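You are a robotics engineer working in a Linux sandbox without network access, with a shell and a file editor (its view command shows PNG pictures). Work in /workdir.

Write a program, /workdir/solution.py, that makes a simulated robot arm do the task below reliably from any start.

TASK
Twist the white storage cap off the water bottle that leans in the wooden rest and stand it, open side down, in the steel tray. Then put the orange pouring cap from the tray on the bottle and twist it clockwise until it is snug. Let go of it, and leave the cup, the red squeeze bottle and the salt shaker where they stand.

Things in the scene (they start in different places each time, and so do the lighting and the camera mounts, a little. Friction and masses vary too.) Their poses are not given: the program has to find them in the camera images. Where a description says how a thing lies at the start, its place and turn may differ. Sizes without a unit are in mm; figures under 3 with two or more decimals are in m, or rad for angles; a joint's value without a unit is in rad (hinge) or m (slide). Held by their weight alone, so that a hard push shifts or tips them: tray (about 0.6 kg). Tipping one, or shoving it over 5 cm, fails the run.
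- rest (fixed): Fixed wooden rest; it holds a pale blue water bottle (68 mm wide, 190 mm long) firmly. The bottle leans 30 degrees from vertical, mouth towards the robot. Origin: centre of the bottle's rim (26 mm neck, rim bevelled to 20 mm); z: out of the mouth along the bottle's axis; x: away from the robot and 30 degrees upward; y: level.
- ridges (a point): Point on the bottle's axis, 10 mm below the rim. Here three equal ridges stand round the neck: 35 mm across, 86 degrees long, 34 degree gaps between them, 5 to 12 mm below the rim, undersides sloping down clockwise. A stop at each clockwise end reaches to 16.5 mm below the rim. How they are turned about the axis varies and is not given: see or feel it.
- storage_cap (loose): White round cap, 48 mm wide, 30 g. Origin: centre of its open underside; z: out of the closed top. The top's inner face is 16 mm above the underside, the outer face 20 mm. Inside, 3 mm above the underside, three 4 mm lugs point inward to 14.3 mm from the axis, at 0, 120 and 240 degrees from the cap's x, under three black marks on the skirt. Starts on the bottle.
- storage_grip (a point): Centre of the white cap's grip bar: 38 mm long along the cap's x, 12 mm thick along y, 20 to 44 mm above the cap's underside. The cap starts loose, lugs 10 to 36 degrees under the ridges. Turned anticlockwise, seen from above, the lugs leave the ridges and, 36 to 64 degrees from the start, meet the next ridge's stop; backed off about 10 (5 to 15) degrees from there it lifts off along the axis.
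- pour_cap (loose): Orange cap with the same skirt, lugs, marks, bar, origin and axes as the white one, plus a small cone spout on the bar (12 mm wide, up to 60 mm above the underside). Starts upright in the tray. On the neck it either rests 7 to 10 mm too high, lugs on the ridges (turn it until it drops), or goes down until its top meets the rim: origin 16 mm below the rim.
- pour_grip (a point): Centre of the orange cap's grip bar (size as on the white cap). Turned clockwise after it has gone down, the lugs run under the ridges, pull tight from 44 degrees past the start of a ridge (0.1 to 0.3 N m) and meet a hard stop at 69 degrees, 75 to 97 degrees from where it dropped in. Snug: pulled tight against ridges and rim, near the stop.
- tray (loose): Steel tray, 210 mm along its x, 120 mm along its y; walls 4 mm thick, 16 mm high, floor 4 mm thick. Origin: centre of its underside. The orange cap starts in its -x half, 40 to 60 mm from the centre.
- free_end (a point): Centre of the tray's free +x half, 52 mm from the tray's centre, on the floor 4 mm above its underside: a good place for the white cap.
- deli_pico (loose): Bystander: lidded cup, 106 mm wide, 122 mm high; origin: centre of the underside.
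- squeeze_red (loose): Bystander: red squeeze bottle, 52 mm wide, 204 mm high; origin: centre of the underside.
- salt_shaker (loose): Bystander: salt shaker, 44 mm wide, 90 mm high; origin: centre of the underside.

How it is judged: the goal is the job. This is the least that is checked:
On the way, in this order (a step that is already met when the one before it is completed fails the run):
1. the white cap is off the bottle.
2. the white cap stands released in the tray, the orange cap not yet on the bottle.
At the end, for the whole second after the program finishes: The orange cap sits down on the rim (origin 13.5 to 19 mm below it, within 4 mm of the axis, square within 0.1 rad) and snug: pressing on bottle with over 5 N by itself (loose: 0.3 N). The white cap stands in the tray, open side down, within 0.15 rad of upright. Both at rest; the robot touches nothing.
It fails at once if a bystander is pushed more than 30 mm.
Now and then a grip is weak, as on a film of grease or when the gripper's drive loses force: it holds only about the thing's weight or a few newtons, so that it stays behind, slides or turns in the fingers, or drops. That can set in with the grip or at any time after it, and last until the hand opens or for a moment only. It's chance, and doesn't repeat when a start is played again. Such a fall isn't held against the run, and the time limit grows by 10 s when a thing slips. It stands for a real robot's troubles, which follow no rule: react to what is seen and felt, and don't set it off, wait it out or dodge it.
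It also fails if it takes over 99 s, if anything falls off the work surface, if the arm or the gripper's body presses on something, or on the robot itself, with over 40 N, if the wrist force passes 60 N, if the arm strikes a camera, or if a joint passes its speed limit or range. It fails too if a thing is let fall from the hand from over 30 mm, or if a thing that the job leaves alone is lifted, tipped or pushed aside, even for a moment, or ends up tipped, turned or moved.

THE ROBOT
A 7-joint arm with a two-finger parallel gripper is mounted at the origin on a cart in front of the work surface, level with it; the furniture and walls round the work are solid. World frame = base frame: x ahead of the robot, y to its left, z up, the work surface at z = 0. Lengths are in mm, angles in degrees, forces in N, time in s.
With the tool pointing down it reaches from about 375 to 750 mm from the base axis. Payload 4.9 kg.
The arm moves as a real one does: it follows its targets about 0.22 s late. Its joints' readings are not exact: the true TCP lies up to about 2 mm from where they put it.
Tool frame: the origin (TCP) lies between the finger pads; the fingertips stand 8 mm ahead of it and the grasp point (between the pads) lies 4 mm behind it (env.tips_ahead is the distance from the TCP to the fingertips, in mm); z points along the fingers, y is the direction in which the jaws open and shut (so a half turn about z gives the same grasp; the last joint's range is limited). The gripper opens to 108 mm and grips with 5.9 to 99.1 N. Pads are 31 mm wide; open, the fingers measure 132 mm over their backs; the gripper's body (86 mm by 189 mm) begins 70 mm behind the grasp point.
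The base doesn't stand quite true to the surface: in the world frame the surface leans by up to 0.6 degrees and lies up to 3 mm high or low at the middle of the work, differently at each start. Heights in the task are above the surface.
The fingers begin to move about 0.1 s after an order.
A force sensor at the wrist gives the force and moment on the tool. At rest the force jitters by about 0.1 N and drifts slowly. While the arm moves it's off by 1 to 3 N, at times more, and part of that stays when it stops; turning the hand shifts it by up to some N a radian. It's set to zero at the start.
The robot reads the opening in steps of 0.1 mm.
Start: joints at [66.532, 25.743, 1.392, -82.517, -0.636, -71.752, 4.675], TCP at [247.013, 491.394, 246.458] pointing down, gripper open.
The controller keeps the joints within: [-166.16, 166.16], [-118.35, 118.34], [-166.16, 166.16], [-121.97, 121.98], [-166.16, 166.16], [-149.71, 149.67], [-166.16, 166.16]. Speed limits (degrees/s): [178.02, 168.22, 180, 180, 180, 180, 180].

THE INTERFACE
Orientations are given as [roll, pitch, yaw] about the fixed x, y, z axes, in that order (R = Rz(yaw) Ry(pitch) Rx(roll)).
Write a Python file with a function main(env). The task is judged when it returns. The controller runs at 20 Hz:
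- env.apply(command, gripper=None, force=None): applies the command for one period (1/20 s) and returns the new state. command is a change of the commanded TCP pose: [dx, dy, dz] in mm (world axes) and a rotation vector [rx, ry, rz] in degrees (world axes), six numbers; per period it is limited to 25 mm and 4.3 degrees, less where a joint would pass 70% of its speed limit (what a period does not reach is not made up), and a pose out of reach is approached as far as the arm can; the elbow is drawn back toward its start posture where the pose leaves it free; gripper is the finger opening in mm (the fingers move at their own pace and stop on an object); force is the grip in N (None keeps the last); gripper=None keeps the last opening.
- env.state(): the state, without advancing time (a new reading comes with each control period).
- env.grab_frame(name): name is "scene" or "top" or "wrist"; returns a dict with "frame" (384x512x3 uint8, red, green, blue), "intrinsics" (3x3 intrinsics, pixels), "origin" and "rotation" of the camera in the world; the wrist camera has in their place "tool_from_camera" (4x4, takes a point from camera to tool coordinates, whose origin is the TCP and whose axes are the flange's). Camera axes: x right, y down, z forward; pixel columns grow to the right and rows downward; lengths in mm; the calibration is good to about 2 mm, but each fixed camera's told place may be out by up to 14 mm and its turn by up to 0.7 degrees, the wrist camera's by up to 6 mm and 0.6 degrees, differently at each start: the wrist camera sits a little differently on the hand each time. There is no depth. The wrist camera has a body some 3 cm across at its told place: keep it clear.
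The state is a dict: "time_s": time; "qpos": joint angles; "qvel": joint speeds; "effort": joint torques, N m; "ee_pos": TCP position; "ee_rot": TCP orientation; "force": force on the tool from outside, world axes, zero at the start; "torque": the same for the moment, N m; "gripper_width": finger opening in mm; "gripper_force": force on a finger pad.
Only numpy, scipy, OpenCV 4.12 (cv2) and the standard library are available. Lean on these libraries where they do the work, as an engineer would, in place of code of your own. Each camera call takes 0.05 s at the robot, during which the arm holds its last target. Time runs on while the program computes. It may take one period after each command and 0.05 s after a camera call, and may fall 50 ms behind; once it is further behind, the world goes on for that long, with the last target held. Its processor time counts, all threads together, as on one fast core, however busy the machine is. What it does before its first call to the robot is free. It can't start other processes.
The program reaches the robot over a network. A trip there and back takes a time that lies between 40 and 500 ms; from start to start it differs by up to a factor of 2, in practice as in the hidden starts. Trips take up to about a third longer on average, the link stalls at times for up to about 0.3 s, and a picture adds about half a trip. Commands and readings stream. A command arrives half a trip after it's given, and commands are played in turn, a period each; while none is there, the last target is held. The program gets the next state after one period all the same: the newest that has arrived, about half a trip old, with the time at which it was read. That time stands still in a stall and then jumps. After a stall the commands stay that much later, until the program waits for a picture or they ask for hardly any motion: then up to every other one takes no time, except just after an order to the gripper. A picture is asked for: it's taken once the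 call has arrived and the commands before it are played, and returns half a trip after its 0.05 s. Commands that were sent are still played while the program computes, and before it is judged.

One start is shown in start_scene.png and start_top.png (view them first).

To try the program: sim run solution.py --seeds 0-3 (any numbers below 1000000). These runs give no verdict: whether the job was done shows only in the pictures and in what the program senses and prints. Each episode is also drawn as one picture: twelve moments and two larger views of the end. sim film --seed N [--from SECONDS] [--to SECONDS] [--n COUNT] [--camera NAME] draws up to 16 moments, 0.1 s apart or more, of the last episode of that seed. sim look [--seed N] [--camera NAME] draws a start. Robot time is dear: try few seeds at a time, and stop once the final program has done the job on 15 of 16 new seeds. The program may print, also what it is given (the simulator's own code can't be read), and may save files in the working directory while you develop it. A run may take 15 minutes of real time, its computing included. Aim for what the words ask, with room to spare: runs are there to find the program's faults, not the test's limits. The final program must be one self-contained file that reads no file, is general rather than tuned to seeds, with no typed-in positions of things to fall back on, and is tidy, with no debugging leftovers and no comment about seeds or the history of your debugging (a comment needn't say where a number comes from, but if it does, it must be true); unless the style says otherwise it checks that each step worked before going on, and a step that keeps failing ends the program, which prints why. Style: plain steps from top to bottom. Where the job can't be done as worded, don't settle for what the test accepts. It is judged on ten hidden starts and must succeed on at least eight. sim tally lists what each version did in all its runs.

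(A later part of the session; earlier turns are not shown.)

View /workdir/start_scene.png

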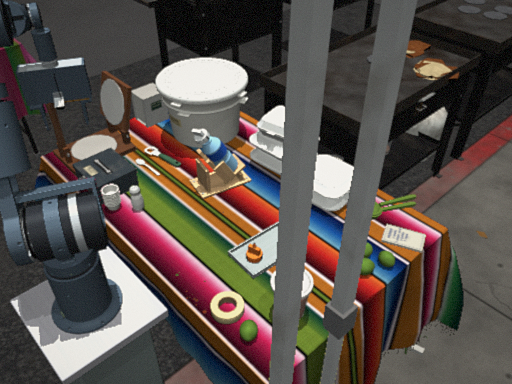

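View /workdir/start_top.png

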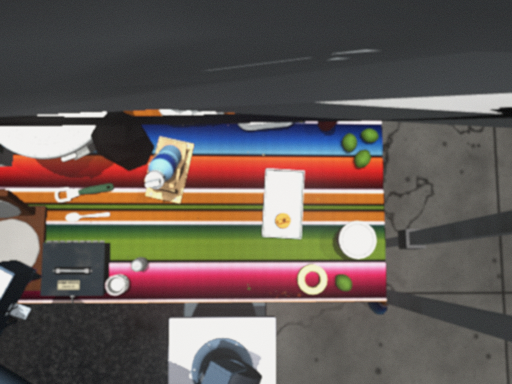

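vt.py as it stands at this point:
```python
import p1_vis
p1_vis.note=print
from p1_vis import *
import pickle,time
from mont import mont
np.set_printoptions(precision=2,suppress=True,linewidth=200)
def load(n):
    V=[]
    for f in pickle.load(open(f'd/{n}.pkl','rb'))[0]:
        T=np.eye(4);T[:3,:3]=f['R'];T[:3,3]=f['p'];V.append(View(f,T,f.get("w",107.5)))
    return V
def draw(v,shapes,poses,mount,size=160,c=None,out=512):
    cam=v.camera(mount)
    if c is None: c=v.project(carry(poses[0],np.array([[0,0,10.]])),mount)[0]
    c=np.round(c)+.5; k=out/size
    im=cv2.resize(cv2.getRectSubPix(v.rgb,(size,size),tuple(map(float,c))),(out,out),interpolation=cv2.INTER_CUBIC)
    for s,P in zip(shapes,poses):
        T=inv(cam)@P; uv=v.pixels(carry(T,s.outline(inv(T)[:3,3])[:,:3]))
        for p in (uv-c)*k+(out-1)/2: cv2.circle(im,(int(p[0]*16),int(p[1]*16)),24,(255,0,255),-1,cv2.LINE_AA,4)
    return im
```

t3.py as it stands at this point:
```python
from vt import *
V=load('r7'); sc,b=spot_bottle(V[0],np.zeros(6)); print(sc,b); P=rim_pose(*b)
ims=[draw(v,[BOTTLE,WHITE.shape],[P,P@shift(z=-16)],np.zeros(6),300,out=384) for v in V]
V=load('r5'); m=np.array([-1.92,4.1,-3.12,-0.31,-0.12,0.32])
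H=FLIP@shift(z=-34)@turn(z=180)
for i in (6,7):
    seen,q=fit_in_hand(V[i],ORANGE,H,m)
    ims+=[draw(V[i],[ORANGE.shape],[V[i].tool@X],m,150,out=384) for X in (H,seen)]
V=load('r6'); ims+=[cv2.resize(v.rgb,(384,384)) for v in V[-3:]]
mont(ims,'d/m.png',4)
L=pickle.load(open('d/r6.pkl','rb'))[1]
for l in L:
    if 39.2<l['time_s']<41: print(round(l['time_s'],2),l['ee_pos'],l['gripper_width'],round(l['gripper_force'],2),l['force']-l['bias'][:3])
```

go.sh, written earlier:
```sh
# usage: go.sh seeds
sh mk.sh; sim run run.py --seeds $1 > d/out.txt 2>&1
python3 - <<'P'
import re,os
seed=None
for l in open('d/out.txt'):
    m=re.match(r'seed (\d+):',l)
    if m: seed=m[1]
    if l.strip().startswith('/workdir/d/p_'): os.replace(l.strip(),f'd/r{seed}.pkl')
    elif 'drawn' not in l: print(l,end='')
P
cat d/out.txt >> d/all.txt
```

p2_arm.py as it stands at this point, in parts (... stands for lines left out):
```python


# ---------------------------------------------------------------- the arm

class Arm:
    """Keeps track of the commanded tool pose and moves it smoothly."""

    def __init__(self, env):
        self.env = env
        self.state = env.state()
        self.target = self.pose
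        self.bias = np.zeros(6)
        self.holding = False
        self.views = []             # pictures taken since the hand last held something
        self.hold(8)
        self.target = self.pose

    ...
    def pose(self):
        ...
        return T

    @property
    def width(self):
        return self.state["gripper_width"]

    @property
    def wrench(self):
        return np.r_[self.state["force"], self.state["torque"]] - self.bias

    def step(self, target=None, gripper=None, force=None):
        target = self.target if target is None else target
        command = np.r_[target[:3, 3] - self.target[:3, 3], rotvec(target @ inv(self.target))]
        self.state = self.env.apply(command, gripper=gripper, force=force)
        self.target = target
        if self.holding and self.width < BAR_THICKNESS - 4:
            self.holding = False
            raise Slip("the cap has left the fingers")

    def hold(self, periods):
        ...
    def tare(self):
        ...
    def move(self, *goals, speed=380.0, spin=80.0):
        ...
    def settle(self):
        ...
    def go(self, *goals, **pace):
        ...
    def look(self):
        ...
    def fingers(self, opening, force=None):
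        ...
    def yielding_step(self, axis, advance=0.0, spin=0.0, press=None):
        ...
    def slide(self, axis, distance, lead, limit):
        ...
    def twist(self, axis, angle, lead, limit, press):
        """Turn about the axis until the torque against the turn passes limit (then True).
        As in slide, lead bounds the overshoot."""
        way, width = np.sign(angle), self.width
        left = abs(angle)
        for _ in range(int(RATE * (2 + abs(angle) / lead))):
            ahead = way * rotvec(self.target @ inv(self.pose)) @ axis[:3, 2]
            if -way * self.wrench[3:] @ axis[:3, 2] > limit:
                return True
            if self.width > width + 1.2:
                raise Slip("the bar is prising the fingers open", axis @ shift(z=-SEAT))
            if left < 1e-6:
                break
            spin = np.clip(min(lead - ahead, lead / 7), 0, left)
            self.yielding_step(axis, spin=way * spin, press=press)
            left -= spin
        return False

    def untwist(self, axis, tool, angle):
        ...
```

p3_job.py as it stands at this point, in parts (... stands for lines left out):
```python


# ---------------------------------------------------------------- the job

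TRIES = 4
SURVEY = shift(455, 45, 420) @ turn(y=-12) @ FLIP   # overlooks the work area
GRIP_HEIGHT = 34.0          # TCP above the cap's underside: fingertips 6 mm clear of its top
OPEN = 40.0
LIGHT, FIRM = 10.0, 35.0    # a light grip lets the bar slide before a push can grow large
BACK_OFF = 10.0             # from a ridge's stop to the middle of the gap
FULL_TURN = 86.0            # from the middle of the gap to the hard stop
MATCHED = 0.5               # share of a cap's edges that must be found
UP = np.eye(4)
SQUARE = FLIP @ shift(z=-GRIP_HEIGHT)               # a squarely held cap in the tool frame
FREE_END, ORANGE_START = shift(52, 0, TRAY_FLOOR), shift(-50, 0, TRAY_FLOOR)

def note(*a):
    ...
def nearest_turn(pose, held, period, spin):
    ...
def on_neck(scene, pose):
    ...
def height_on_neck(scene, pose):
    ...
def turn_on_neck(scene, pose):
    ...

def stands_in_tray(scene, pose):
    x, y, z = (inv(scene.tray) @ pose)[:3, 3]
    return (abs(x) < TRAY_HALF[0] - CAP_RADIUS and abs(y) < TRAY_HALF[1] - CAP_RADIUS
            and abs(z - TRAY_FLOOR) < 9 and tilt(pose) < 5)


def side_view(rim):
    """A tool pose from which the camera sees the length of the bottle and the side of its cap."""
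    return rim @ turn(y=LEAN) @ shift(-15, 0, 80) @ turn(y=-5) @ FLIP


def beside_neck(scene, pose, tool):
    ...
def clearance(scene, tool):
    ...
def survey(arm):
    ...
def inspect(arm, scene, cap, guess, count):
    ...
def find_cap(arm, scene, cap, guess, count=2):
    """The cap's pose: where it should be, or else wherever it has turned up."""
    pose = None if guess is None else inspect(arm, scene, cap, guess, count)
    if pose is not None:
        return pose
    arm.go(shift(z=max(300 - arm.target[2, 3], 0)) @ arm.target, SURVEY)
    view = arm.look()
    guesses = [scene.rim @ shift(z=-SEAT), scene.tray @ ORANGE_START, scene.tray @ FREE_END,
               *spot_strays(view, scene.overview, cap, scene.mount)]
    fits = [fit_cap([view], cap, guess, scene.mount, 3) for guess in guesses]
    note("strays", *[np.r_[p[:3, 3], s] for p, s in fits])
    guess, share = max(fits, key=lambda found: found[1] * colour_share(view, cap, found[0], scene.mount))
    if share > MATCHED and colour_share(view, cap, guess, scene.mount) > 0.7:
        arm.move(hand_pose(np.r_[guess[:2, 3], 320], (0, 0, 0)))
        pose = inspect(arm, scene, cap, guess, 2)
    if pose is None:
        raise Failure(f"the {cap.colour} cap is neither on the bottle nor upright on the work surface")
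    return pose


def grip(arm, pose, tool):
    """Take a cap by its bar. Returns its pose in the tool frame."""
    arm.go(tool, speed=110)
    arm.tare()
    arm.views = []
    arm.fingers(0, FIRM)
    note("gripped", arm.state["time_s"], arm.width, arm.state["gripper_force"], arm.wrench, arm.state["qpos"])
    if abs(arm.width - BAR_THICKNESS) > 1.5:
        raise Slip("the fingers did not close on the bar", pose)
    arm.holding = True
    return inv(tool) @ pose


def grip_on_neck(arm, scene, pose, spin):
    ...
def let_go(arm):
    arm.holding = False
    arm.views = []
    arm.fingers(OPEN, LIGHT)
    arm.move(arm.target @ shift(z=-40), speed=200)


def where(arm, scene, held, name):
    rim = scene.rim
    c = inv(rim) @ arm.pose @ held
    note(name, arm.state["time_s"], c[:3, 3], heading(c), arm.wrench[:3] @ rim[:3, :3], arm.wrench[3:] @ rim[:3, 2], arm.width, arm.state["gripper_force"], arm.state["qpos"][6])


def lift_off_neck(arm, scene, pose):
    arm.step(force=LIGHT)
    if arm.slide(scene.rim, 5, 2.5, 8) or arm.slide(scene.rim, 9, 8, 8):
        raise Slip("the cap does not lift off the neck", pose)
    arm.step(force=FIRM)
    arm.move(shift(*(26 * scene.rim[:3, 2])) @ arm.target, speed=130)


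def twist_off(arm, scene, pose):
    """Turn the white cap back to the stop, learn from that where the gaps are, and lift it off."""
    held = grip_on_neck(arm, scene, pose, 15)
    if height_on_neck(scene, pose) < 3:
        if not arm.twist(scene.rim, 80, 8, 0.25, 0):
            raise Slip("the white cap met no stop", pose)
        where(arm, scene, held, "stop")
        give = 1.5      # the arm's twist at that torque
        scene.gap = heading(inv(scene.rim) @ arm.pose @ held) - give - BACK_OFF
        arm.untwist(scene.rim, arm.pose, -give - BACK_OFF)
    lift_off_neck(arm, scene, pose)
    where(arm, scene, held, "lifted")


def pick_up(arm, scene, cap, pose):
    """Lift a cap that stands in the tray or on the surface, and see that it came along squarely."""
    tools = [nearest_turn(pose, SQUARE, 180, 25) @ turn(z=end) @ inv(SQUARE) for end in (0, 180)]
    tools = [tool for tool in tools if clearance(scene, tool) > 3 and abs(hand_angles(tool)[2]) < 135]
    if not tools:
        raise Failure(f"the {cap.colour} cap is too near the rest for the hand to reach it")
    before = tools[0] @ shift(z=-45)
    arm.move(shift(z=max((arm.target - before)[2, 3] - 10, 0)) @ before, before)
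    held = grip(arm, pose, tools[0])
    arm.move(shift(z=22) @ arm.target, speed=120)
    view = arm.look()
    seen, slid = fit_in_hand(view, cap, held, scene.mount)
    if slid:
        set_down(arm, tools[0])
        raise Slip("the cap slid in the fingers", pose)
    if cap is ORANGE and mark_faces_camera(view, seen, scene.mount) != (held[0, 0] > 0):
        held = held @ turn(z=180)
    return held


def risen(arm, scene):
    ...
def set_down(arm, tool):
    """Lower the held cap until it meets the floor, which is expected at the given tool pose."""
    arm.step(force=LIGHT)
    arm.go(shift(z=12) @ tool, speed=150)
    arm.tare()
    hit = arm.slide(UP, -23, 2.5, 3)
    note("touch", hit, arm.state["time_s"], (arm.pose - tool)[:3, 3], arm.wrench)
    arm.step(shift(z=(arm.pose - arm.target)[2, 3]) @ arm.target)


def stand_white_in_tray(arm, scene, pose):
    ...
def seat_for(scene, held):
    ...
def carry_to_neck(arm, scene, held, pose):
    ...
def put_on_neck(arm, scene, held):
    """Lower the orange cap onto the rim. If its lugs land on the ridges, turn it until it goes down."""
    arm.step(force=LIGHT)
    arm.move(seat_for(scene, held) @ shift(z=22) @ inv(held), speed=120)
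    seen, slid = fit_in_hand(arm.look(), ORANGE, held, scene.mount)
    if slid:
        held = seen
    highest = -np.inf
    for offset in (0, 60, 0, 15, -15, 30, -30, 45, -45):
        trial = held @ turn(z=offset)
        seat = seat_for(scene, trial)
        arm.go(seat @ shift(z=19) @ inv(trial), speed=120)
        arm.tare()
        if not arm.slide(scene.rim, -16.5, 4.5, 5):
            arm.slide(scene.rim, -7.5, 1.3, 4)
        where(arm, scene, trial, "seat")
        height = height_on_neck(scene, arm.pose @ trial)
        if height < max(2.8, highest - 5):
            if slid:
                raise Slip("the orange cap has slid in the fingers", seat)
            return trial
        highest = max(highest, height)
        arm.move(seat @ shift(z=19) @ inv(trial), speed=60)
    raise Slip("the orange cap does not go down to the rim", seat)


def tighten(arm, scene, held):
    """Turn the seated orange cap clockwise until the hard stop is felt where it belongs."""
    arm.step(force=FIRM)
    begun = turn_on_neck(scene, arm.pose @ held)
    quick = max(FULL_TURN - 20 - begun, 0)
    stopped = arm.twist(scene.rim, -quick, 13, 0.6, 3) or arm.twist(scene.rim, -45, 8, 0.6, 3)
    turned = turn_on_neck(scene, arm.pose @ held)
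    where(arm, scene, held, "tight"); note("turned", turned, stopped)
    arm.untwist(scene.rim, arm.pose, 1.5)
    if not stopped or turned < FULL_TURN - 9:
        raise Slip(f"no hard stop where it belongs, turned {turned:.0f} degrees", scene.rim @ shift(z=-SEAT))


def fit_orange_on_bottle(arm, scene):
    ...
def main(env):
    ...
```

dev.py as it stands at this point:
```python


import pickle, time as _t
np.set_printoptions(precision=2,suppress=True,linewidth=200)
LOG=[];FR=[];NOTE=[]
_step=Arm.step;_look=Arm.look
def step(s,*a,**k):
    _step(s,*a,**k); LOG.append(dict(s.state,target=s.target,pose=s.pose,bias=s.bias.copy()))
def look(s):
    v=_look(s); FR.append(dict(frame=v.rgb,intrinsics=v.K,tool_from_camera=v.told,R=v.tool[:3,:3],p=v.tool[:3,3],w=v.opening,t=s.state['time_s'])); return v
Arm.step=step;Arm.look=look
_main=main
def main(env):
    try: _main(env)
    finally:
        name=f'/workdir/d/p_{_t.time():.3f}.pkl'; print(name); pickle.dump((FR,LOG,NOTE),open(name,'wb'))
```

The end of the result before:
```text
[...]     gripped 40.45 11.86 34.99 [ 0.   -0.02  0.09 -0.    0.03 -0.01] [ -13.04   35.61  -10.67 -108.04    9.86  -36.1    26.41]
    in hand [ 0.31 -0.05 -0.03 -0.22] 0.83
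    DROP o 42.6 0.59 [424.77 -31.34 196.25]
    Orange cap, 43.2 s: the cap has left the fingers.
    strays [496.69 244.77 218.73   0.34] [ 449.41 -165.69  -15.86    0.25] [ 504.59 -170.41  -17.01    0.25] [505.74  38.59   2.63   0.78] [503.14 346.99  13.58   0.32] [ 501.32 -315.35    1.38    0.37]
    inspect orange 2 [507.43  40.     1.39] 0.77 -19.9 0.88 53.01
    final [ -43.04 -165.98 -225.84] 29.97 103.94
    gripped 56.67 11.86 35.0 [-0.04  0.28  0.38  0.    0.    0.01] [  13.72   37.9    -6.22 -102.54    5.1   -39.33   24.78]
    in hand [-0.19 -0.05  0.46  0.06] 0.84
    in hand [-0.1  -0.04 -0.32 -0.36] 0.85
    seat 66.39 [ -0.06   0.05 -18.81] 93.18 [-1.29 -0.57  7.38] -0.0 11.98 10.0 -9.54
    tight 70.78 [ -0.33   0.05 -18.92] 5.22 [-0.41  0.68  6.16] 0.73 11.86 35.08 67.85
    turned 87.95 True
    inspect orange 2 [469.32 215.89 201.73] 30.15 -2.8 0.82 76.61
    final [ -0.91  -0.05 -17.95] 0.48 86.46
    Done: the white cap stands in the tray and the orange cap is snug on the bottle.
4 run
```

```bash
cd /workdir; cat > t3.py <<'E'
from vt import *
for n,a,b in ((7,39.2,40.3),(10,41,42.4),(10,55.7,57),(11,60,61.5)):
    print(n)
    for l in pickle.load(open(f'd/r{n}.pkl','rb'))[1]:
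        if a<l['time_s']<b: print(' ',round(l['time_s'],2),l['ee_pos'][2].round(1),round(l['gripper_width'],1),round(l['gripper_force'],2),end=';')
    print()
ims=[]
for n in (7,10,11,12):
    S=[v for v in load(f'r{n}')[1:] if v.tool[2,3]>400]
    ims+=[S[0].rgb,S[-1].rgb]
mont(ims,'d/m.png',2)
E
python3 t3.py
```

View /workdir/d/m.png

```text
7
  39.24 37.5 11.9 35.0;  39.29 37.5 11.9 35.0;  39.36 37.5 11.9 35.0;  39.41 37.5 12.0 14.75;  39.44 37.5 12.0 4.65;  39.5 37.5 12.0 2.12;  39.53 37.5 12.0 2.01;  39.6 37.5 12.0 1.97;  39.66 37.7 12.0 1.97;  39.7 38.1 12.0 1.97;  39.75 39.1 12.0 1.97;  39.79 40.6 12.0 1.97;  40.14 57.7 1.0 0.0;  40.2 58.3 0.5 0.0;  40.26 58.6 0.5 0.0;
10
  41.02 37.6 11.9 34.95;  41.07 37.6 11.9 34.95;  41.09 37.6 11.9 34.95;  41.17 37.5 12.0 8.28;  41.21 37.5 12.0 3.16;  41.27 37.4 12.0 2.25;  41.33 37.4 12.0 2.18;  41.37 37.4 12.0 2.18;  41.42 37.7 12.0 2.18;  41.47 38.1 12.0 2.18;  41.52 39.3 12.0 2.18;  41.57 40.9 12.0 2.18;  41.88 57.0 11.8 2.12;  41.92 57.9 11.0 2.1;  41.98 58.4 11.0 2.17;  42.03 58.7 10.8 2.18;  42.08 58.8 10.8 2.18;  42.13 59.1 10.8 2.18;  42.17 59.9 10.7 2.17;  42.23 62.4 9.6 2.17;  42.27 64.8 8.6 2.17;  42.38 80.1 1.9 0.0;
10
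  55.71 38.3 11.9 34.96;  55.75 38.3 11.9 34.96;  55.83 38.2 12.0 14.75;  55.88 38.2 12.0 3.8;  55.93 38.1 12.0 2.47;  55.98 38.1 12.0 2.38;  56.02 38.2 12.0 2.38;  56.08 38.4 12.0 2.37;  56.12 38.8 12.0 2.37;  56.16 39.3 12.0 2.37;  56.2 40.6 12.0 2.37;  56.52 57.5 11.1 2.35;  56.56 58.2 11.0 2.37;  56.64 59.1 10.8 2.37;  56.69 59.4 10.7 2.37;  56.74 59.6 10.7 2.37;  56.79 60.2 10.5 2.36;  56.84 61.7 9.8 2.37;  56.88 64.2 8.8 2.37;  56.98 75.3 3.5 0.0;
11
  60.01 35.7 11.9 35.0;  60.07 35.7 11.9 35.0;  60.13 35.7 12.0 14.74;  60.18 35.6 12.0 2.63;  60.24 35.6 12.0 1.45;  60.29 35.7 12.0 1.38;  60.34 35.7 12.0 1.38;  60.39 35.8 12.0 1.38;  60.44 36.1 12.0 1.38;  60.49 37.0 12.0 1.38;  60.91 55.7 10.8 1.36;  60.96 56.4 10.5 1.37;  61.01 56.8 10.3 1.38;  61.05 56.9 10.3 1.38;  61.1 57.1 10.2 1.38;  61.15 57.2 10.2 1.37;  61.21 57.5 10.1 1.37;  61.26 58.4 9.6 1.37;  61.29 59.5 9.2 1.37;  61.33 61.9 8.1 1.37;  61.41 69.0 5.0 1.08;  61.45 74.2 2.0 0.0;
```

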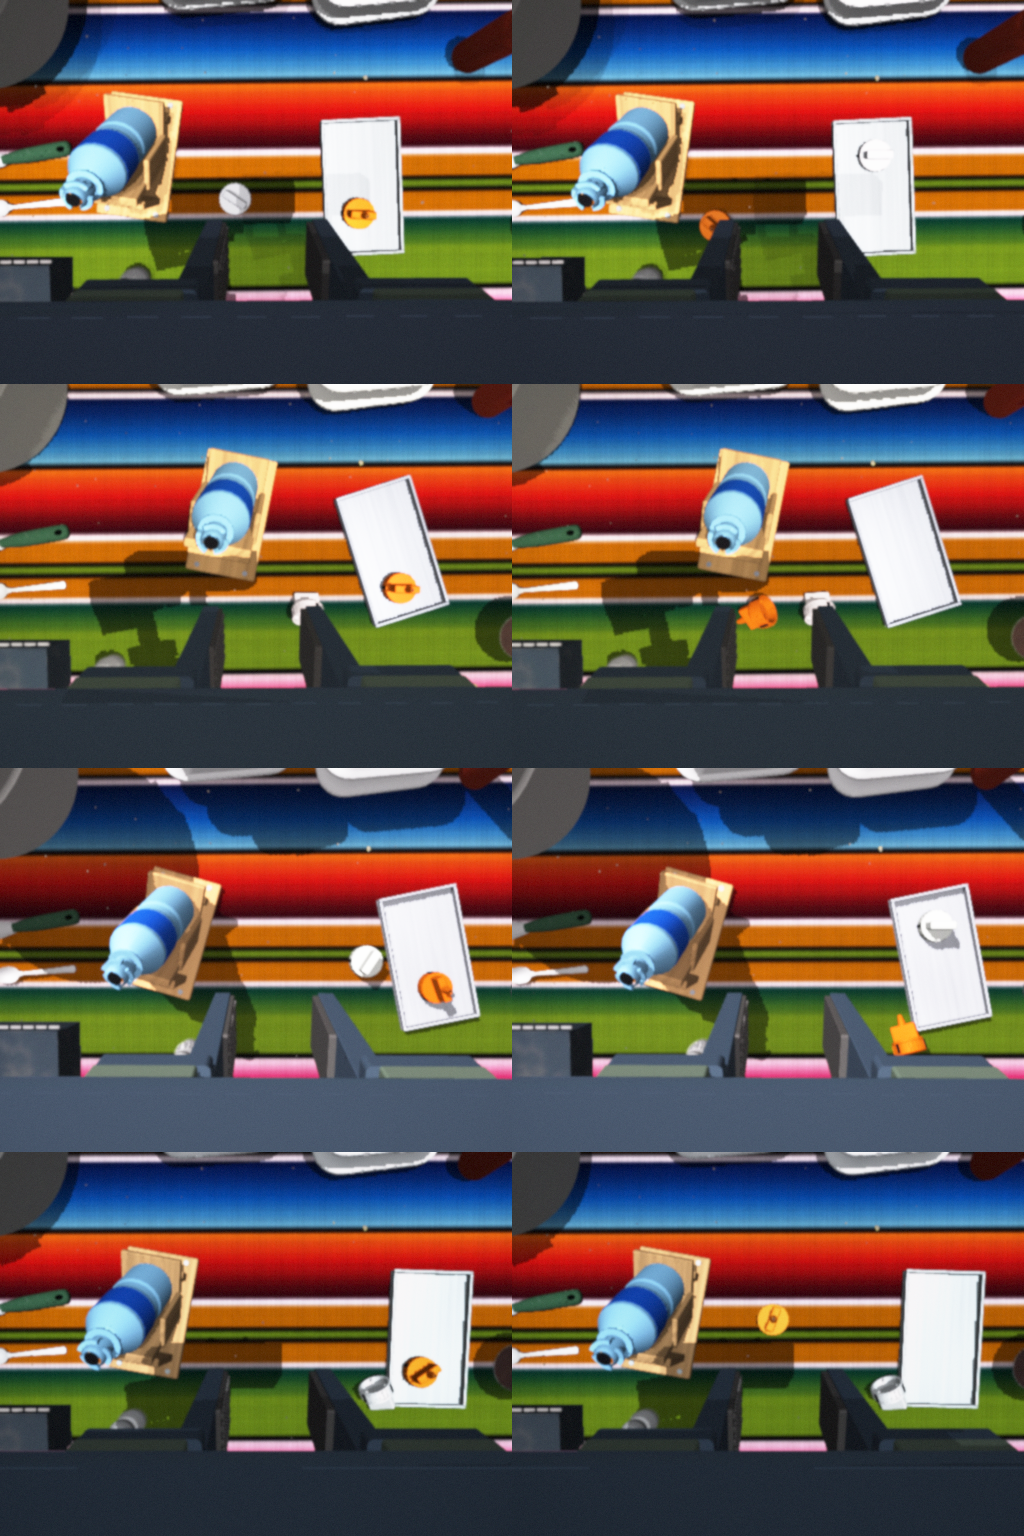

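```bash
cd /workdir; python3 - <<'E'
s=open('p2_arm.py').read()
s=s.replace("self.holding","self.carrying")
s=s.replace('''    @property
    def wrench(self):''','''    @property
    def weak(self):
        """Whether the pads press with less than even a light grip."""
        return self.state["gripper_force"] < 0.6 * LIGHT

    @property
    def wrench(self):''')
s=s.replace('''        self.state = self.env.apply(''','''        if self.carrying and self.weak and force is None:
            force = HARD
        self.state = self.env.apply(''')
s=s.replace('''            if self.width > width + 1.2:
                raise Slip("the bar is prising the fingers open", axis @ shift(z=-SEAT))''','''            if self.weak or self.width > width + 1.2:
                raise Slip("the grip is too weak to turn the cap", axis @ shift(z=-SEAT))''')
s=s.replace('''class Arm:''','''LIGHT, FIRM, HARD = 10.0, 35.0, 90.0    # a light grip lets the bar slide before a push grows large


class Arm:''')
s=s.replace("the arm\n\nLIGHT","the arm\n\nLIGHT")
open('p2_arm.py','w').write(s)

s=open('p3_job.py').read()
s=s.replace("LIGHT, FIRM = 10.0, 35.0    # a light grip lets the bar slide before a push can grow large\n","")
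s=s.replace("OPEN = 40.0","OPEN, WIDE = 40.0, 108.0")
s=s.replace("shift(455, 45, 420)","shift(410, 45, 420)")
s=s.replace("    arm.holding = True\n","").replace("arm.holding","arm.carrying")
s=s.replace('''    if slid:
        set_down(arm, tools[0])
        raise Slip("the cap slid in the fingers", pose)
''','''    if slid or arm.weak or arm.width < BAR_THICKNESS - 0.6:
        raise Slip("the cap slid in the fingers", pose)
    arm.carrying = True
''').replace("arm.move(shift(z=22) @ arm.target, speed=120)","arm.move(shift(z=20) @ arm.target, speed=120)")
a=s.index("def lift_off_neck");b=s.index("def twist_off")
s=s[:a]+'''def lift_off_neck(arm, scene, pose):
    arm.step(force=LIGHT)
    start = arm.target
    for distance, lead in ((5, 2.5), (9, 8)):
        if arm.slide(scene.rim, distance, lead, 8):
            raise Slip("the cap does not lift off the neck", pose)
        if arm.weak:
            arm.slide(scene.rim, (start - arm.target)[:3, 3] @ scene.rim[:3, 2], 2.5, 4)
            raise Slip("the grip is too weak to lift the cap", pose)
    arm.carrying = True
    arm.step(force=FIRM)
    arm.move(shift(*(26 * scene.rim[:3, 2])) @ arm.target, speed=130)


'''+s[b:]
s=s.replace('''    arm.go(shift(z=max(300 - arm.target[2, 3], 0)) @ arm.target, SURVEY)
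    view = arm.look()
''','''    arm.step(gripper=WIDE)
    arm.go(shift(z=max(300 - arm.target[2, 3], 0)) @ arm.target, SURVEY)
    view = arm.look()
    arm.step(gripper=OPEN)
''')
a=s.index("    fits = [fit_cap(");b=s.index("    if pose is None:\n        raise")
s=s[:a]+'''    fits = [fit_cap([view], cap, guess, scene.mount, 3) for guess in guesses
            if near_route(scene, guess) and colour_share(view, cap, guess, scene.mount) > 0.2]
    note("strays", *[np.r_[p[:3, 3], s] for p, s in fits])
    for guess, share in sorted(fits, key=lambda found: -found[1])[:2]:
        if pose is None and share > MATCHED and colour_share(view, cap, guess, scene.mount) > 0.7:
            arm.move(shift(z=max(320 - arm.target[2, 3], 0)) @ arm.target,
                     hand_pose(np.r_[guess[:2, 3], 320], (0, 0, 0)))
            pose = inspect(arm, scene, cap, guess, 2)
'''+s[b:]
s=s.replace('''def side_view(''','''def near_route(scene, pose):
    """Whether a place is near the way from the bottle to the tray, where no bystander stands."""
    way, off = (scene.tray - scene.rim)[:2, 3], (pose - scene.rim)[:2, 3]
    return np.linalg.norm(off - np.clip(off @ way / (way @ way), 0.1, 0.9) * way) < 140


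def side_view(''')
s=s.replace("-16.5, 4.5, 5)","-15, 4.5, 5)").replace("-7.5, 1.3, 4)","-9, 1.1, 4)")
s=s.replace('''    arm.step(force=FIRM)
    begun =''','''    arm.carrying = False
    arm.step(force=FIRM)
    begun =''')
s=s.replace('''    arm.step(force=LIGHT)
    arm.go(shift(z=12) @ tool, speed=150)
''','''    arm.step(force=LIGHT)
    arm.go(shift(z=12) @ tool, speed=150)
''')
open('p3_job.py','w').write(s)
s=open('dev.py').read()
s=s.replace("name=f'/workdir","""w=[l for l in LOG if 8<l['gripper_width']<14 and .05<l['gripper_force']<8.5]
        if len(w)>1: print('WEAK',[(round(l['time_s'],1),round(l['gripper_force'],1)) for l in w[::max(1,len(w)//14)]])
        print('q range',np.min([l['qpos'] for l in LOG],0),np.max([l['qpos'] for l in LOG],0))
        name=f'/workdir""")
open('dev.py','w').write(s)
E
sed -i 's/s.holding/s.carrying/' drop.py
sh go.sh 13-20 | grep -v -e 'score' -e printed -e start -e mark -e gripped -e lifted
```

```text
seed 13: ran (65.33 s, 4.03 s of it while the program computed)
  peaks (forces smoothed over 0.04 s; joint_speed as a share of its limit): {'wrist_N': 14.9, 'joint_speed': 0.59}
    bottle [528.74 143.19 217.93  -7.92  -0.45  -2.73   0.19 -71.25] [-4.02 -0.79  1.27 -0.29 -0.16  0.16] [0.83 0.75]
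    tray [ 513.86 -168.61    0.  ] -3.68 11.32
    stop 20.38 [  0.59  -0.29 -15.48] -27.93 [ 0.22 -1.61 -0.09] -0.41 11.86 35.03 -89.21
    touch True 30.18 [0.43 0.02 3.38] [-0.   -0.01  3.16  0.15  0.12  0.01]
    inspect white 1 [ 566.5  -174.56    1.62] 1.75 -89.07 0.73 33.19
    inspect orange 2 [ 464.55 -175.09    5.09] 0.96 -3.0 0.68 35.25
    in hand [-0.04 -0.28 -0.17 -0.48] 0.79
    in hand [-0.08 -0.21  0.01 -0.48] 0.7
    seat 51.4 [  0.65   0.04 -17.35] 80.79 [-0.54  0.06  4.58] -0.01 11.98 9.99 -21.41
    tight 56.55 [  0.54  -0.08 -17.6 ] -7.72 [-0.91  0.8   6.88] 0.72 11.86 35.11 48.88
    turned 88.28 True
    inspect orange 2 [537.45 142.12 203.74] 29.31 -14.31 0.82 63.0
    final [  0.37   0.14 -16.68] 1.17 86.16
    Done: the white cap stands in the tray and the orange cap is snug on the bottle.
    q range [ -13.5    -0.24  -41.79 -120.74  -33.53  -93.89 -116.08] [ 70.89  44.36   3.49 -65.22  17.12 -26.83  89.66]
seed 14: ran (62.58 s, 3.06 s of it while the program computed)
  peaks (forces smoothed over 0.04 s; joint_speed as a share of its limit): {'wrist_N': 22.95, 'joint_speed': 0.61}
    bottle [507.07 179.55 214.95  14.59  -0.36  -1.67   0.01  -9.01] [-2.31 -2.3  -0.13  0.03  0.16  0.22] [0.87 0.8 ]
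    tray [ 495.56 -166.6     0.  ] -0.41 10.95
    stop 21.21 [  0.03   0.05 -15.7 ] 54.13 [-2.25  0.87  5.4 ] -0.52 11.86 35.04 -30.63
    touch True 31.52 [-0.    0.01  1.81] [-0.63  1.    4.19  0.15  0.11 -0.01]
    inspect white 1 [ 547.94 -167.07    5.4 ] 0.59 89.75 0.75 34.09
    inspect orange 2 [ 439.88 -162.18    2.77] 0.82 -34.75 0.78 36.08
    in hand [-0.36  0.21 -0.99  0.33] 0.84
    in hand [-0.33  0.28 -0.93  0.21] 0.82
    seat 50.51 [  0.02  -0.02 -18.12] 42.63 [-0.62 -0.21  4.02] 0.02 11.98 10.0 -21.71
    tight 54.67 [ -0.37   0.24 -18.26] -44.99 [-1.43  0.69  7.07] 0.6 11.86 35.04 46.81
    turned 87.63 True
    inspect orange 2 [514.37 181.31 200.39] 29.8 -32.85 0.79 60.45
    final [ -0.88  -0.14 -16.36] 0.57 85.99
    Done: the white cap stands in the tray and the orange cap is snug on the bottle.
    q range [ -13.57   -0.12  -45.49 -121.27  -14.51  -93.81 -107.66] [ 72.44  41.81   3.49 -65.23  22.67 -21.45  77.24]
seed 15: ran (75.93 s, 4.74 s of it while the program computed)
  peaks (forces smoothed over 0.04 s; joint_speed as a share of its limit): {'wrist_N': 21.42, 'joint_speed': 0.67}
    bottle [507.34 152.76 217.68 -15.09  -0.5   -2.01  -1.05 -31.06] [4.4  0.57 0.49 0.22 0.17 0.38] [0.88 0.82]
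    tray [ 503.85 -110.46    0.  ] 15.46 12.67
    stop 22.36 [ -0.06   0.01 -15.98] 11.32 [ 0.45  0.25 -0.13] -0.28 12.43 10.19 64.11
    White cap, 25.0 s: the grip is too weak to lift the cap.
    inspect white 2 [514.86 150.96 202.23] 31.59 -15.89 0.86 30.02
    stop 35.5 [  0.09   0.11 -17.19] 10.02 [1.22 0.2  0.68] -0.35 11.86 35.02 65.34
    touch True 45.78 [-0.02 -0.    0.69] [-0.49  0.71  4.54  0.14  0.12  0.  ]
    inspect white 1 [554.23 -97.06   1.47] 0.6 89.31 0.78 48.53
    inspect orange 2 [ 459.06 -131.77    2.95] 0.87 -87.95 0.73 50.82
    in hand [ 0.24 -0.02 -0.36 -0.44] 0.76
    in hand [-0.03  0.11  0.34 -0.32] 0.87
    seat 63.61 [ -0.04  -0.01 -18.13] 118.52 [-0.26  0.06  4.23] -0.02 11.98 10.0 -43.37
    tight 67.96 [  0.19   0.16 -18.29] 30.53 [3.29 1.5  3.78] 0.76 11.86 35.13 29.95
    turned 87.99 True
    inspect orange 2 [516.16 150.67 201.76] 29.6 21.15 0.82 74.04
    final [ -0.27   0.28 -18.32] 0.91 85.99
    Done: the white cap stands in the tray and the orange cap is snug on the bottle.
    WEAK [(23.8, 1.2), (23.9, 1.2), (24.0, 1.2), (24.1, 1.2), (24.2, 1.2), (24.3, 1.2), (24.4, 1.2), (24.5, 1.2), (24.6, 1.2), (24.7, 1.2), (24.8, 1.2), (24.9, 1.2), (25.0, 1.2), (25.1, 1.2), (25.2, 1.2), (25.3, 1.2)]
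    q range [ -12.65   -0.19  -40.59 -120.4   -35.71  -93.87 -107.12] [ 75.54  40.62  10.34 -65.19   6.03 -30.08 102.92]
seed 16: ran (66.11 s, 3.17 s of it while the program computed)
  peaks (forces smoothed over 0.04 s; joint_speed as a share of its limit): {'wrist_N': 23.17, 'joint_speed': 0.64}
    bottle [543.86 132.69 218.53  -4.25  -0.56  -1.82   0.83  23.86] [ 0.89 -3.35  0.02  0.16 -0.21  0.14] [0.78 0.76]
    tray [ 524.74 -118.5     0.  ] 20.23 11.63
    stop 20.99 [  0.3    0.06 -15.71] 69.75 [0.46 0.17 0.1 ] -0.29 12.09 12.54 -18.72
    touch True 30.22 [0.15 0.19 5.36] [-0.43  0.56  3.99  0.13  0.1  -0.02]
    inspect white 1 [ 574.57 -100.84    5.02] 1.03 90.14 0.84 32.94
    inspect orange 2 [ 483.64 -142.25    8.32] 0.33 -18.52 0.77 35.17
    in hand [ 0.04  0.22 -0.12  0.37] 0.86
    in hand [ 0.3   0.2  -0.76  0.02] 0.74
    seat 50.86 [  0.14   0.19 -16.9 ] 58.26 [-1.43  0.22  6.21] -0.02 11.98 10.0 -9.43
    tight 56.94 [ -0.09   0.51 -17.05] -29.86 [-1.32  2.12  0.63] 0.6 11.86 35.06 60.81
    turned 88.11 True
    inspect orange 2 [551.67 132.18 204.05] 29.28 -35.76 0.85 63.82
    final [ -0.62   0.08 -16.44] 1.35 86.34
    Done: the white cap stands in the tray and the orange cap is snug on the bottle.
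    q range [  -9.9    -0.24  -39.24 -119.68  -30.49  -93.94 -102.62] [ 66.53  42.13   3.54 -65.05  18.5  -25.12  84.22]
seed 17: ran (58.86 s, 3.73 s of it while the program computed)
  peaks (forces smoothed over 0.04 s; joint_speed as a share of its limit): {'wrist_N': 26.11, 'joint_speed': 0.66}
    bottle [521.54 131.62 220.26  -2.78  -0.27  -1.71  -0.    -8.91] [ 0.96  2.21  2.16 -0.13 -0.26  0.  ] [0.91 0.86]
    tray [512.6  -96.04   0.  ] -18.66 10.86
    stop 20.35 [  0.16   0.09 -15.46] 40.45 [-1.7   0.77  0.19] -0.38 11.86 35.03 10.74
    touch True 29.6 [0.   0.01 4.38] [-0.17  0.52  4.33  0.07  0.1  -0.02]
    inspect white 1 [ 562.5  -114.32    3.31] 1.14 89.68 0.82 32.08
    inspect orange 2 [469.27 -75.8    7.11] 0.81 -74.06 0.84 34.12
    in hand [-0.18 -0.13 -0.3  -0.26] 0.75
    in hand [-0.17 -0.02 -0.43 -0.48] 0.88
    seat 46.7 [  0.02  -0.01 -16.58] -91.05 [-1.6  -0.08  9.63] 0.02 11.98 10.0 -39.87
    tight 51.12 [ -0.02   0.21 -16.66] -178.5 [0.83 0.94 2.97] 0.6 11.86 35.05 29.26
    turned 87.45 True
    inspect orange 2 [529.39 131.19 205.82] 29.59 -178.78 0.85 56.81
    final [ -0.49  -0.06 -16.43] 0.68 85.47
    Done: the white cap stands in the tray and the orange cap is snug on the bottle.
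    q range [  -9.37   -0.19  -45.98 -119.4   -28.03  -93.94 -113.15] [ 72.89  41.34   3.54 -65.07   7.61 -24.9   86.61]
seed 18: ran (68.69 s, 4.17 s of it while the program computed)
  peaks (forces smoothed over 0.04 s; joint_speed as a share of its limit): {'wrist_N': 20.68, 'joint_speed': 0.69}
    bottle [476.06 206.13 219.07 -13.83  -0.48  -1.41   0.04  -8.87] [-2.06 -4.13  2.3  -0.07  0.08  0.17] [0.87 0.8 ]
    tray [ 489.95 -151.19    0.  ] -19.05 11.06
    White cap, 16.9 s: the grip is too weak to turn the cap.
    inspect white 2 [482.58 203.79 204.65] 30.74 -23.82 0.85 21.71
    stop 29.12 [  0.39   0.06 -15.92] 37.21 [ 0.1  -2.02  3.14] -0.44 11.86 35.02 46.77
    touch True 38.72 [-0.04  0.01  4.65] [-0.46  0.84  4.28  0.14  0.11 -0.  ]
    inspect white 1 [ 539.55 -169.54    4.5 ] 1.34 89.92 0.85 41.12
    inspect orange 2 [ 450.15 -129.42    5.74] 1.03 4.8 0.81 43.08
    in hand [ 0.23 -0.01  0.02 -0.22] 0.8
    in hand [ 0.28  0.08 -0.3  -0.32] 0.79
    seat 56.36 [ -0.11  -0.   -17.67] 145.71 [-1.06 -0.79  6.51] 0.0 11.98 10.0 -63.22
    tight 60.36 [ -0.2   -0.15 -17.78] 57.45 [0.63 0.02 6.92] 0.77 11.86 35.12 13.25
    turned 88.26 True
    inspect orange 2 [483.86 204.25 204.6 ] 30.3 48.63 0.75 66.7
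    final [ -0.43   0.04 -16.54] 0.27 86.76
    Done: the white cap stands in the tray and the orange cap is snug on the bottle.
    WEAK [(16.6, 3.5), (16.7, 1.9), (16.7, 1.8), (16.8, 1.8), (16.8, 1.8), (16.9, 1.8), (16.9, 1.8), (16.9, 1.8), (17.0, 1.8), (17.0, 1.8), (47.4, 0.2), (61.4, 0.3)]
    q range [ -15.01   -0.19  -38.83 -121.55  -36.68  -93.88 -103.99] [ 81.52  40.55   3.51 -65.12  16.88 -33.67 106.97]
seed 19: ran (70.35 s, 3.77 s of it while the program computed)
  peaks (forces smoothed over 0.04 s; joint_speed as a share of its limit): {'wrist_N': 18.06, 'joint_speed': 0.69}
    bottle [511.68 242.58 218.91 -13.96  -0.54  -1.65   0.07 -22.21] [ 1.8  -2.24 -1.62 -0.46  0.1  -0.02] [0.83 0.83]
    tray [ 506.58 -187.73    0.  ] 4.54 11.3
    White cap, 20.9 s: the grip is too weak to turn the cap.
    inspect white 2 [518.58 240.87 203.94] 30.65 16.27 0.86 26.17
    stop 31.12 [  0.32   0.57 -16.18] 31.87 [-1.12 -1.79  6.33] -0.38 11.86 35.02 48.15
    touch True 40.72 [-0.14  0.04  2.19] [-1.41  0.62  6.69  0.24  0.27 -0.  ]
    inspect white 1 [ 558.57 -184.88    2.23] 0.23 89.77 0.86 43.15
    inspect orange 2 [ 457.65 -192.69    3.58] 1.26 76.85 0.77 45.2
    in hand [-0.11 -0.07 -0.34 -0.51] 0.88
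    in hand [-0.16 -0.12 -0.4  -0.42] 0.73
    seat 57.99 [ -0.1   -0.01 -17.97] 140.37 [-0.54 -0.54  4.75] 0.01 11.98 9.99 -59.81
    tight 62.38 [  0.02   0.33 -18.09] 52.91 [1.51 0.91 4.9 ] 0.64 11.86 35.06 16.64
    turned 87.46 True
    inspect orange 2 [519.93 240.6  203.85] 30.4 44.14 0.81 68.24
    final [ -0.34   0.07 -17.28] 0.51 85.99
    Done: the white cap stands in the tray and the orange cap is snug on the bottle.
    WEAK [(17.5, 8.5), (17.7, 7.6), (18.0, 7.6), (18.2, 7.6), (18.5, 7.6), (18.7, 7.6), (18.9, 7.6), (19.2, 7.6), (19.5, 7.6), (19.7, 7.6), (20.0, 7.6), (20.2, 7.6), (20.5, 7.6), (20.7, 7.6), (21.0, 7.6)]
    q range [ -17.31   -0.2   -32.72 -119.7   -38.28  -93.88 -109.25] [ 70.75  42.61   6.86 -65.24   5.03 -36.22 102.78]
seed 20: ran (65.36 s, 4.61 s of it while the program computed)
  peaks (forces smoothed over 0.04 s; joint_speed as a share of its limit): {'wrist_N': 25.0, 'joint_speed': 0.5}
    bottle [540.35 112.91 216.41   2.54  -0.44  -1.86   0.51  26.11] [-0.96  0.07  1.09  0.2   0.04  0.39] [0.93 0.71]
    tray [ 478.44 -198.02    0.  ] 12.27 11.05
    stop 20.62 [  0.28  -0.11 -15.85] 84.89 [-0.81 -0.99  0.28] -0.61 11.86 35.05 -50.27
    touch True 28.47 [0.11 0.17 4.31] [-0.04  1.77  4.53  0.16  0.11  0.01]
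    inspect white 1 [ 530.12 -187.05    4.38] 1.37 89.95 0.68 31.06
    inspect orange 2 [ 439.27 -221.29    6.14] 0.31 -58.35 0.67 33.08
    in hand [ 0.1   0.03 -0.79  0.3 ] 0.66
    in hand [-0.04  0.01 -0.34  0.2 ] 0.78
    seat 45.71 [  0.32   0.4  -12.74] 73.38 [0.74 3.42 6.17] -0.0 11.98 10.0 -39.55
    seat 49.2 [ 0.16  0.13 -5.59] -166.61 [-0.37  0.04  8.37] 0.01 11.98 10.0 -98.88
    seat 54.45 [  0.17   0.17 -14.3 ] 73.39 [-0.91  0.72  5.51] -0.01 11.98 9.97 -48.13
    tight 58.11 [  0.73   0.48 -14.43] -15.54 [  3.51   1.67 -11.25] 0.69 11.86 35.08 22.01
    turned 88.92 True
    inspect orange 2 [548.59 113.99 202.57] 30.03 -12.13 0.76 63.38
    final [  0.12   0.71 -16.13] 0.43 86.16
    Done: the white cap stands in the tray and the orange cap is snug on the bottle.
    q range [ -18.74   -0.2   -45.61 -121.19  -21.63  -93.8  -113.29] [ 66.53  41.38   3.6  -65.23  24.53 -22.59  69.06]
8 run
```

```bash
cd /workdir; cat > t3.py <<'E'
from vt import *
for n in range(13,21):
    L=pickle.load(open(f'd/r{n}.pkl','rb'))[1]
    l=min(L,key=lambda l:l['qpos'][3]); print(n,round(l['time_s'],1),l['ee_pos'],hand_angles(l['pose']),l['qpos'])
    out=[];last=-9
    for l in L:
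        if abs(l['gripper_force']-last)>1.5: last=l['gripper_force']; out.append(f"{l['time_s']:.1f}:{last:.0f}")
    print('   ',' '.join(out))
L=pickle.load(open(f'd/r13.pkl','rb'))[1]
for l in L[::8]:
    if 20<l['time_s']<52: print(round(l['time_s'],1),l['ee_pos'],l['target'][:3,3]-l['ee_pos'],hand_angles(l['pose']))
V=load('r20'); mont([cv2.resize(V[i].rgb[130:322,175:367],(500,500),interpolation=cv2.INTER_CUBIC) for i in (5,6,7)],'d/m.png')
E
python3 t3.py
```

View /workdir/d/m.png

```text
13 42.7 [483.34  44.74 256.64] [ -4.32 -27.33  65.38] [  25.52    3.65   -7.44 -120.74  -22.23  -32.64  -30.81]
    0.0:0 16.4:35 20.8:37 20.9:35 21.8:10 23.3:35 25.3:10 30.7:0 39.9:35 42.9:10 51.7:35 56.9:37 57.2:35 57.6:10 57.7:0
14 43.6 [466.26  94.08 260.61] [  6.97 -28.25  52.8 ] [  25.55    0.67   -8.01 -121.27   -3.51  -29.07  -32.62]
    0.0:0 15.6:35 21.6:37 21.8:35 22.5:10 24.1:35 26.1:10 32.1:0 40.8:35 43.8:10 50.8:35 55.6:10 55.7:0
15 56.7 [466.88  64.6  253.22] [ -7.55 -26.01 102.24] [  37.4     5.17  -13.2  -120.4   -27.62  -36.68  -58.04]
    0.0:0 18.9:35 19.1:12 19.2:10 23.8:1 33.8:35 36.7:10 38.2:35 40.8:10 46.2:0 54.2:35 56.9:10 63.8:35 68.2:37 68.5:35 68.9:10 69.0:0
16 42.8 [499.26  48.51 260.92] [ -2.54 -28.4   48.53] [  20.68    3.9    -3.97 -119.68  -19.56  -31.17  -17.22]
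    0.0:0 16.1:35 16.3:18 16.4:13 22.5:10 24.2:35 25.9:10 30.7:0 39.9:35 40.0:26 40.1:11 51.3:35 57.4:37 57.7:35 58.3:10 58.5:0
17 39.7 [483.13  86.2  264.11] [ -1.48 -28.54  87.45] [  34.27    4.12  -11.81 -119.4   -21.19  -32.23  -49.2 ]
    0.0:0 16.5:35 21.4:10 22.8:35 24.9:10 30.0:0 37.5:35 39.8:10 47.0:35 51.5:37 51.6:35 52.0:10 52.1:0
18 50.4 [442.25  89.73 250.19] [ -6.38 -25.69 114.82] [  47.72    4.54  -18.63 -121.55  -27.51  -37.59  -65.88]
    0.0:0 16.4:35 16.6:15 16.6:4 16.7:2 17.1:10 17.1:0 26.1:35 30.0:10 31.3:35 33.5:10 39.1:0 47.5:35 50.9:10 56.5:35 60.6:37 60.9:35 61.4:10 61.4:0
19 51.0 [470.68  86.88 239.29] [ -6.21 -23.47 116.23] [  28.56    6.18   -2.85 -119.7   -25.24  -37.98  -72.62]
    0.0:0 16.5:25 16.5:35 17.5:8 21.2:10 21.3:0 30.0:35 32.1:10 33.3:35 35.7:10 41.1:0 48.6:35 51.4:10 58.3:35 62.6:37 62.9:35 63.4:10 63.4:0
20 41.7 [487.04  22.89 261.28] [  1.   -28.97  68.7 ] [  12.63    1.14   -2.55 -121.19   -7.97  -29.16  -52.63]
    0.0:0 16.9:35 21.5:10 22.8:35 24.7:10 28.9:0 38.3:35 42.0:10 54.6:35 58.4:37 58.6:35 58.9:10 59.0:0
20.4 [519.85 144.14 234.15] [-0.2   0.32 -0.61] [ -4.22 -30.28 144.15]
20.8 [519.87 144.15 234.17] [-0.22  0.27 -0.62] [ -4.2  -30.28 149.24]
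21.2 [519.61 144.6  234.4 ] [ 0.1  -0.22 -0.88] [ -4.2  -30.32 137.25]
21.5 [519.87 144.53 234.29] [-1.21 -0.    1.03] [ -4.2  -30.31 133.25]
22.0 [519.59 144.74 234.72] [-1.64 -0.11  1.83] [ -4.21 -30.29 132.9 ]
22.4 [518.5  144.72 236.69] [-2.64  0.2   3.44] [ -4.21 -30.3  132.88]
22.8 [517.54 144.73 238.22] [-4.23  0.54  6.3 ] [ -4.23 -30.29 132.87]
23.1 [514.97 145.32 243.11] [-6.64  0.65  9.96] [ -4.19 -30.32 132.88]
23.6 [511.88 145.34 247.66] [-11.19  -7.1   20.35] [ -4.27 -30.26 132.86]
24.0 [502.16 146.69 266.  ] [  16.66 -124.8   -22.99] [ -4.12 -30.38 132.9 ]
24.4 [509.05  75.85 261.49] [  37.58 -168.82  -98.49] [ -3.99 -28.69 131.13]
24.8 [534.89 -40.95 202.43] [  30.86 -131.   -120.68] [ -3.41 -17.18 114.34]
25.2 [ 561.84 -148.45  117.97] [  3.91 -23.49 -58.39] [-1.07 -3.4  94.85]
25.6 [ 566.71 -170.36   73.73] [ -0.96  -1.58 -23.73] [-0.16 -0.37 90.47]
26.0 [ 566.03 -171.57   52.65] [-0.28 -0.38 -2.65] [-0.1  -0.08 90.25]
26.4 [ 565.95 -171.84   50.5 ] [-0.2  -0.11 -0.5 ] [-0.11 -0.06 90.22]
26.8 [ 566.02 -171.86   50.65] [-0.27 -0.08 -2.5 ] [-0.11 -0.08 90.22]
27.2 [ 566.02 -171.86   49.57] [-0.27 -0.08 -2.16] [-0.11 -0.08 90.22]
27.6 [ 566.05 -171.87   48.79] [-0.3  -0.08 -2.49] [-0.11 -0.09 90.22]
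28.0 [ 566.   -171.85   47.18] [-0.25 -0.09 -2.41] [-0.11 -0.08 90.22]
28.4 [ 566.03 -171.86   46.16] [-0.28 -0.09 -2.32] [-0.11 -0.09 90.22]
28.8 [ 566.04 -171.87   45.1 ] [-0.29 -0.08 -2.36] [-0.11 -0.09 90.22]
29.2 [ 566.04 -171.86   43.81] [-0.3  -0.08 -2.38] [-0.11 -0.09 90.22]
29.6 [ 566.04 -171.87   42.71] [-0.29 -0.08 -2.32] [-0.11 -0.09 90.22]
30.0 [ 566.12 -171.88   41.75] [-0.37 -0.06 -2.39] [-0.11 -0.11 90.22]
30.4 [ 566.33 -172.11   41.15] [-0.58  0.16  0.23] [-0.14 -0.13 90.23]
30.8 [ 566.28 -171.99   40.77] [-0.53  0.05  0.61] [-0.12 -0.12 90.22]
31.2 [ 566.05 -171.86   41.89] [-0.3  -0.08 -0.51] [-0.11 -0.09 90.22]
31.6 [ 566.01 -171.86   42.02] [-0.26 -0.08 35.36] [-0.11 -0.08 90.22]
32.0 [ 565.87 -171.83   61.7 ] [-0.12 -0.11 27.3 ] [-0.1  -0.06 90.22]
32.4 [ 565.98 -171.83   84.12] [-0.23 -0.11  4.88] [-0.1  -0.08 90.22]
32.8 [ 565.94 -171.83   89.26] [-0.19 -0.11 -0.26] [-0.1  -0.07 90.22]
33.8 [ 565.06 -171.63   89.49] [-58.69   3.51  -0.49] [-0.1  -0.04 90.23]
34.2 [ 499.11 -168.31   89.96] [-35.15   2.9   -0.96] [-0.13  0.01 90.24]
34.6 [ 466.02 -165.55   89.54] [-2.06  0.15 -0.54] [-0.11 -0.06 90.23]
36.2 [ 464.22 -165.31   89.66] [-0.27 -0.31 -0.76] [-0.11 -0.09 90.22]
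36.6 [ 464.25 -165.88   89.99] [-0.3  -2.92 -2.53] [-0.12 -0.16 87.46]
37.0 [ 464.23 -167.64   88.72] [-0.27 -4.77 -2.89] [ 0.07 -0.17 70.21]
37.4 [ 464.16 -171.18   86.95] [-0.2  -4.63 -2.66] [ 0.34 -0.21 39.41]
37.8 [ 464.1  -174.98   85.29] [-0.08 -1.16 -9.55] [ 0.63 -0.28  8.76]
38.2 [ 465.12 -175.86   81.19] [ -0.85   0.23 -39.6 ] [ 0.75 -0.43 -2.15]
38.6 [ 464.24 -175.69   51.49] [  0.06   0.09 -12.4 ] [ 0.79 -0.25 -2.77]
39.0 [ 464.28 -175.51   39.73] [ 0.01 -0.09 -0.65] [ 0.78 -0.25 -2.77]
39.4 [ 464.58 -175.51   39.78] [-0.28 -0.09 -0.69] [ 0.77 -0.31 -2.77]
39.8 [ 464.57 -175.51   39.74] [-0.27 -0.08 -0.65] [ 0.78 -0.31 -2.77]
40.2 [ 464.58 -175.59   39.81] [-0.28 -0.01  7.61] [ 0.77 -0.32 -2.77]
41.0 [ 464.65 -175.48   58.84] [-0.36 -0.12  7.75] [ 0.77 -0.35 -2.77]
41.4 [ 463.88 -175.29   70.71] [ 3.34 38.8  73.19] [ 0.82 -0.17 -2.74]
41.8 [ 468.69 -141.54  139.12] [ 5.21 94.42 61.48] [-0.15 -4.92  8.57]
42.2 [474.96 -58.45 196.81] [  6.07 101.79  59.31] [ -2.24 -15.43  35.23]
42.6 [481.82  31.5  251.63] [ 17.21 112.79  16.3 ] [ -4.25 -26.33  62.82]
43.0 [497.17 130.99 269.45] [  9.24  15.31 -13.15] [ -4.12 -30.1   72.53]
43.8 [508.89 146.06 253.72] [ 0.78 -0.21 -3.03] [ -4.32 -30.24  72.83]
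44.2 [509.93 145.75 251.14] [ 0.23  0.03 -1.32] [ -4.35 -30.21  72.86]
44.6 [510.42 145.86 250.54] [-0.25 -0.09 -0.71] [ -4.33 -30.21  72.85]
45.0 [510.44 145.86 250.49] [ 1.24 -0.3  -3.25] [ -4.33 -30.21  72.84]
45.4 [511.84 145.61 247.94] [ 1.58 -0.29 -3.71] [ -4.34 -30.2   72.84]
45.8 [513.64 145.4  244.94] [ 1.48 -0.31 -3.61] [ -4.33 -30.21  72.84]
46.2 [515.35 145.18 242.05] [ 1.53 -0.34 -3.75] [ -4.33 -30.21  72.84]
46.6 [517.15 144.93 238.96] [ 0.54 -0.2  -2.06] [ -4.33 -30.21  72.84]
47.0 [517.93 144.83 237.65] [ 0.04 -0.14 -1.22] [ -4.33 -30.21  72.84]
47.4 [518.2  144.77 237.13] [ 0.04 -0.12 -1.18] [ -4.33 -30.21  72.84]
47.8 [518.48 144.74 236.66] [ 0.03 -0.13 -1.16] [ -4.33 -30.21  72.84]
48.2 [518.78 144.69 236.16] [ 0.02 -0.12 -1.16] [ -4.33 -30.21  72.84]
48.6 [519.07 144.67 235.67] [ 0.02 -0.14 -1.17] [ -4.33 -30.21  72.84]
49.0 [519.36 144.62 235.17] [ 0.02 -0.13 -1.16] [ -4.33 -30.21  72.84]
49.4 [519.63 144.57 234.68] [ 0.04 -0.12 -1.18] [ -4.33 -30.21  72.84]
49.8 [519.94 144.54 234.18] [ 0.02 -0.13 -1.16] [ -4.33 -30.21  72.84]
50.2 [520.22 144.49 233.69] [ 0.01 -0.12 -1.14] [ -4.33 -30.21  72.84]
50.6 [520.48 144.45 233.24] [ 0.03 -0.12 -1.17] [ -4.33 -30.21  72.84]
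51.0 [520.69 144.43 232.9 ] [ 0.01 -0.12 -1.16] [ -4.33 -30.21  72.84]
51.4 [520.92 144.39 232.59] [ 0.   -0.11 -1.23] [ -4.33 -30.22  72.84]
51.8 [521.06 144.36 232.52] [-0.19 -0.07 -1.08] [ -4.33 -30.22  72.83]
```

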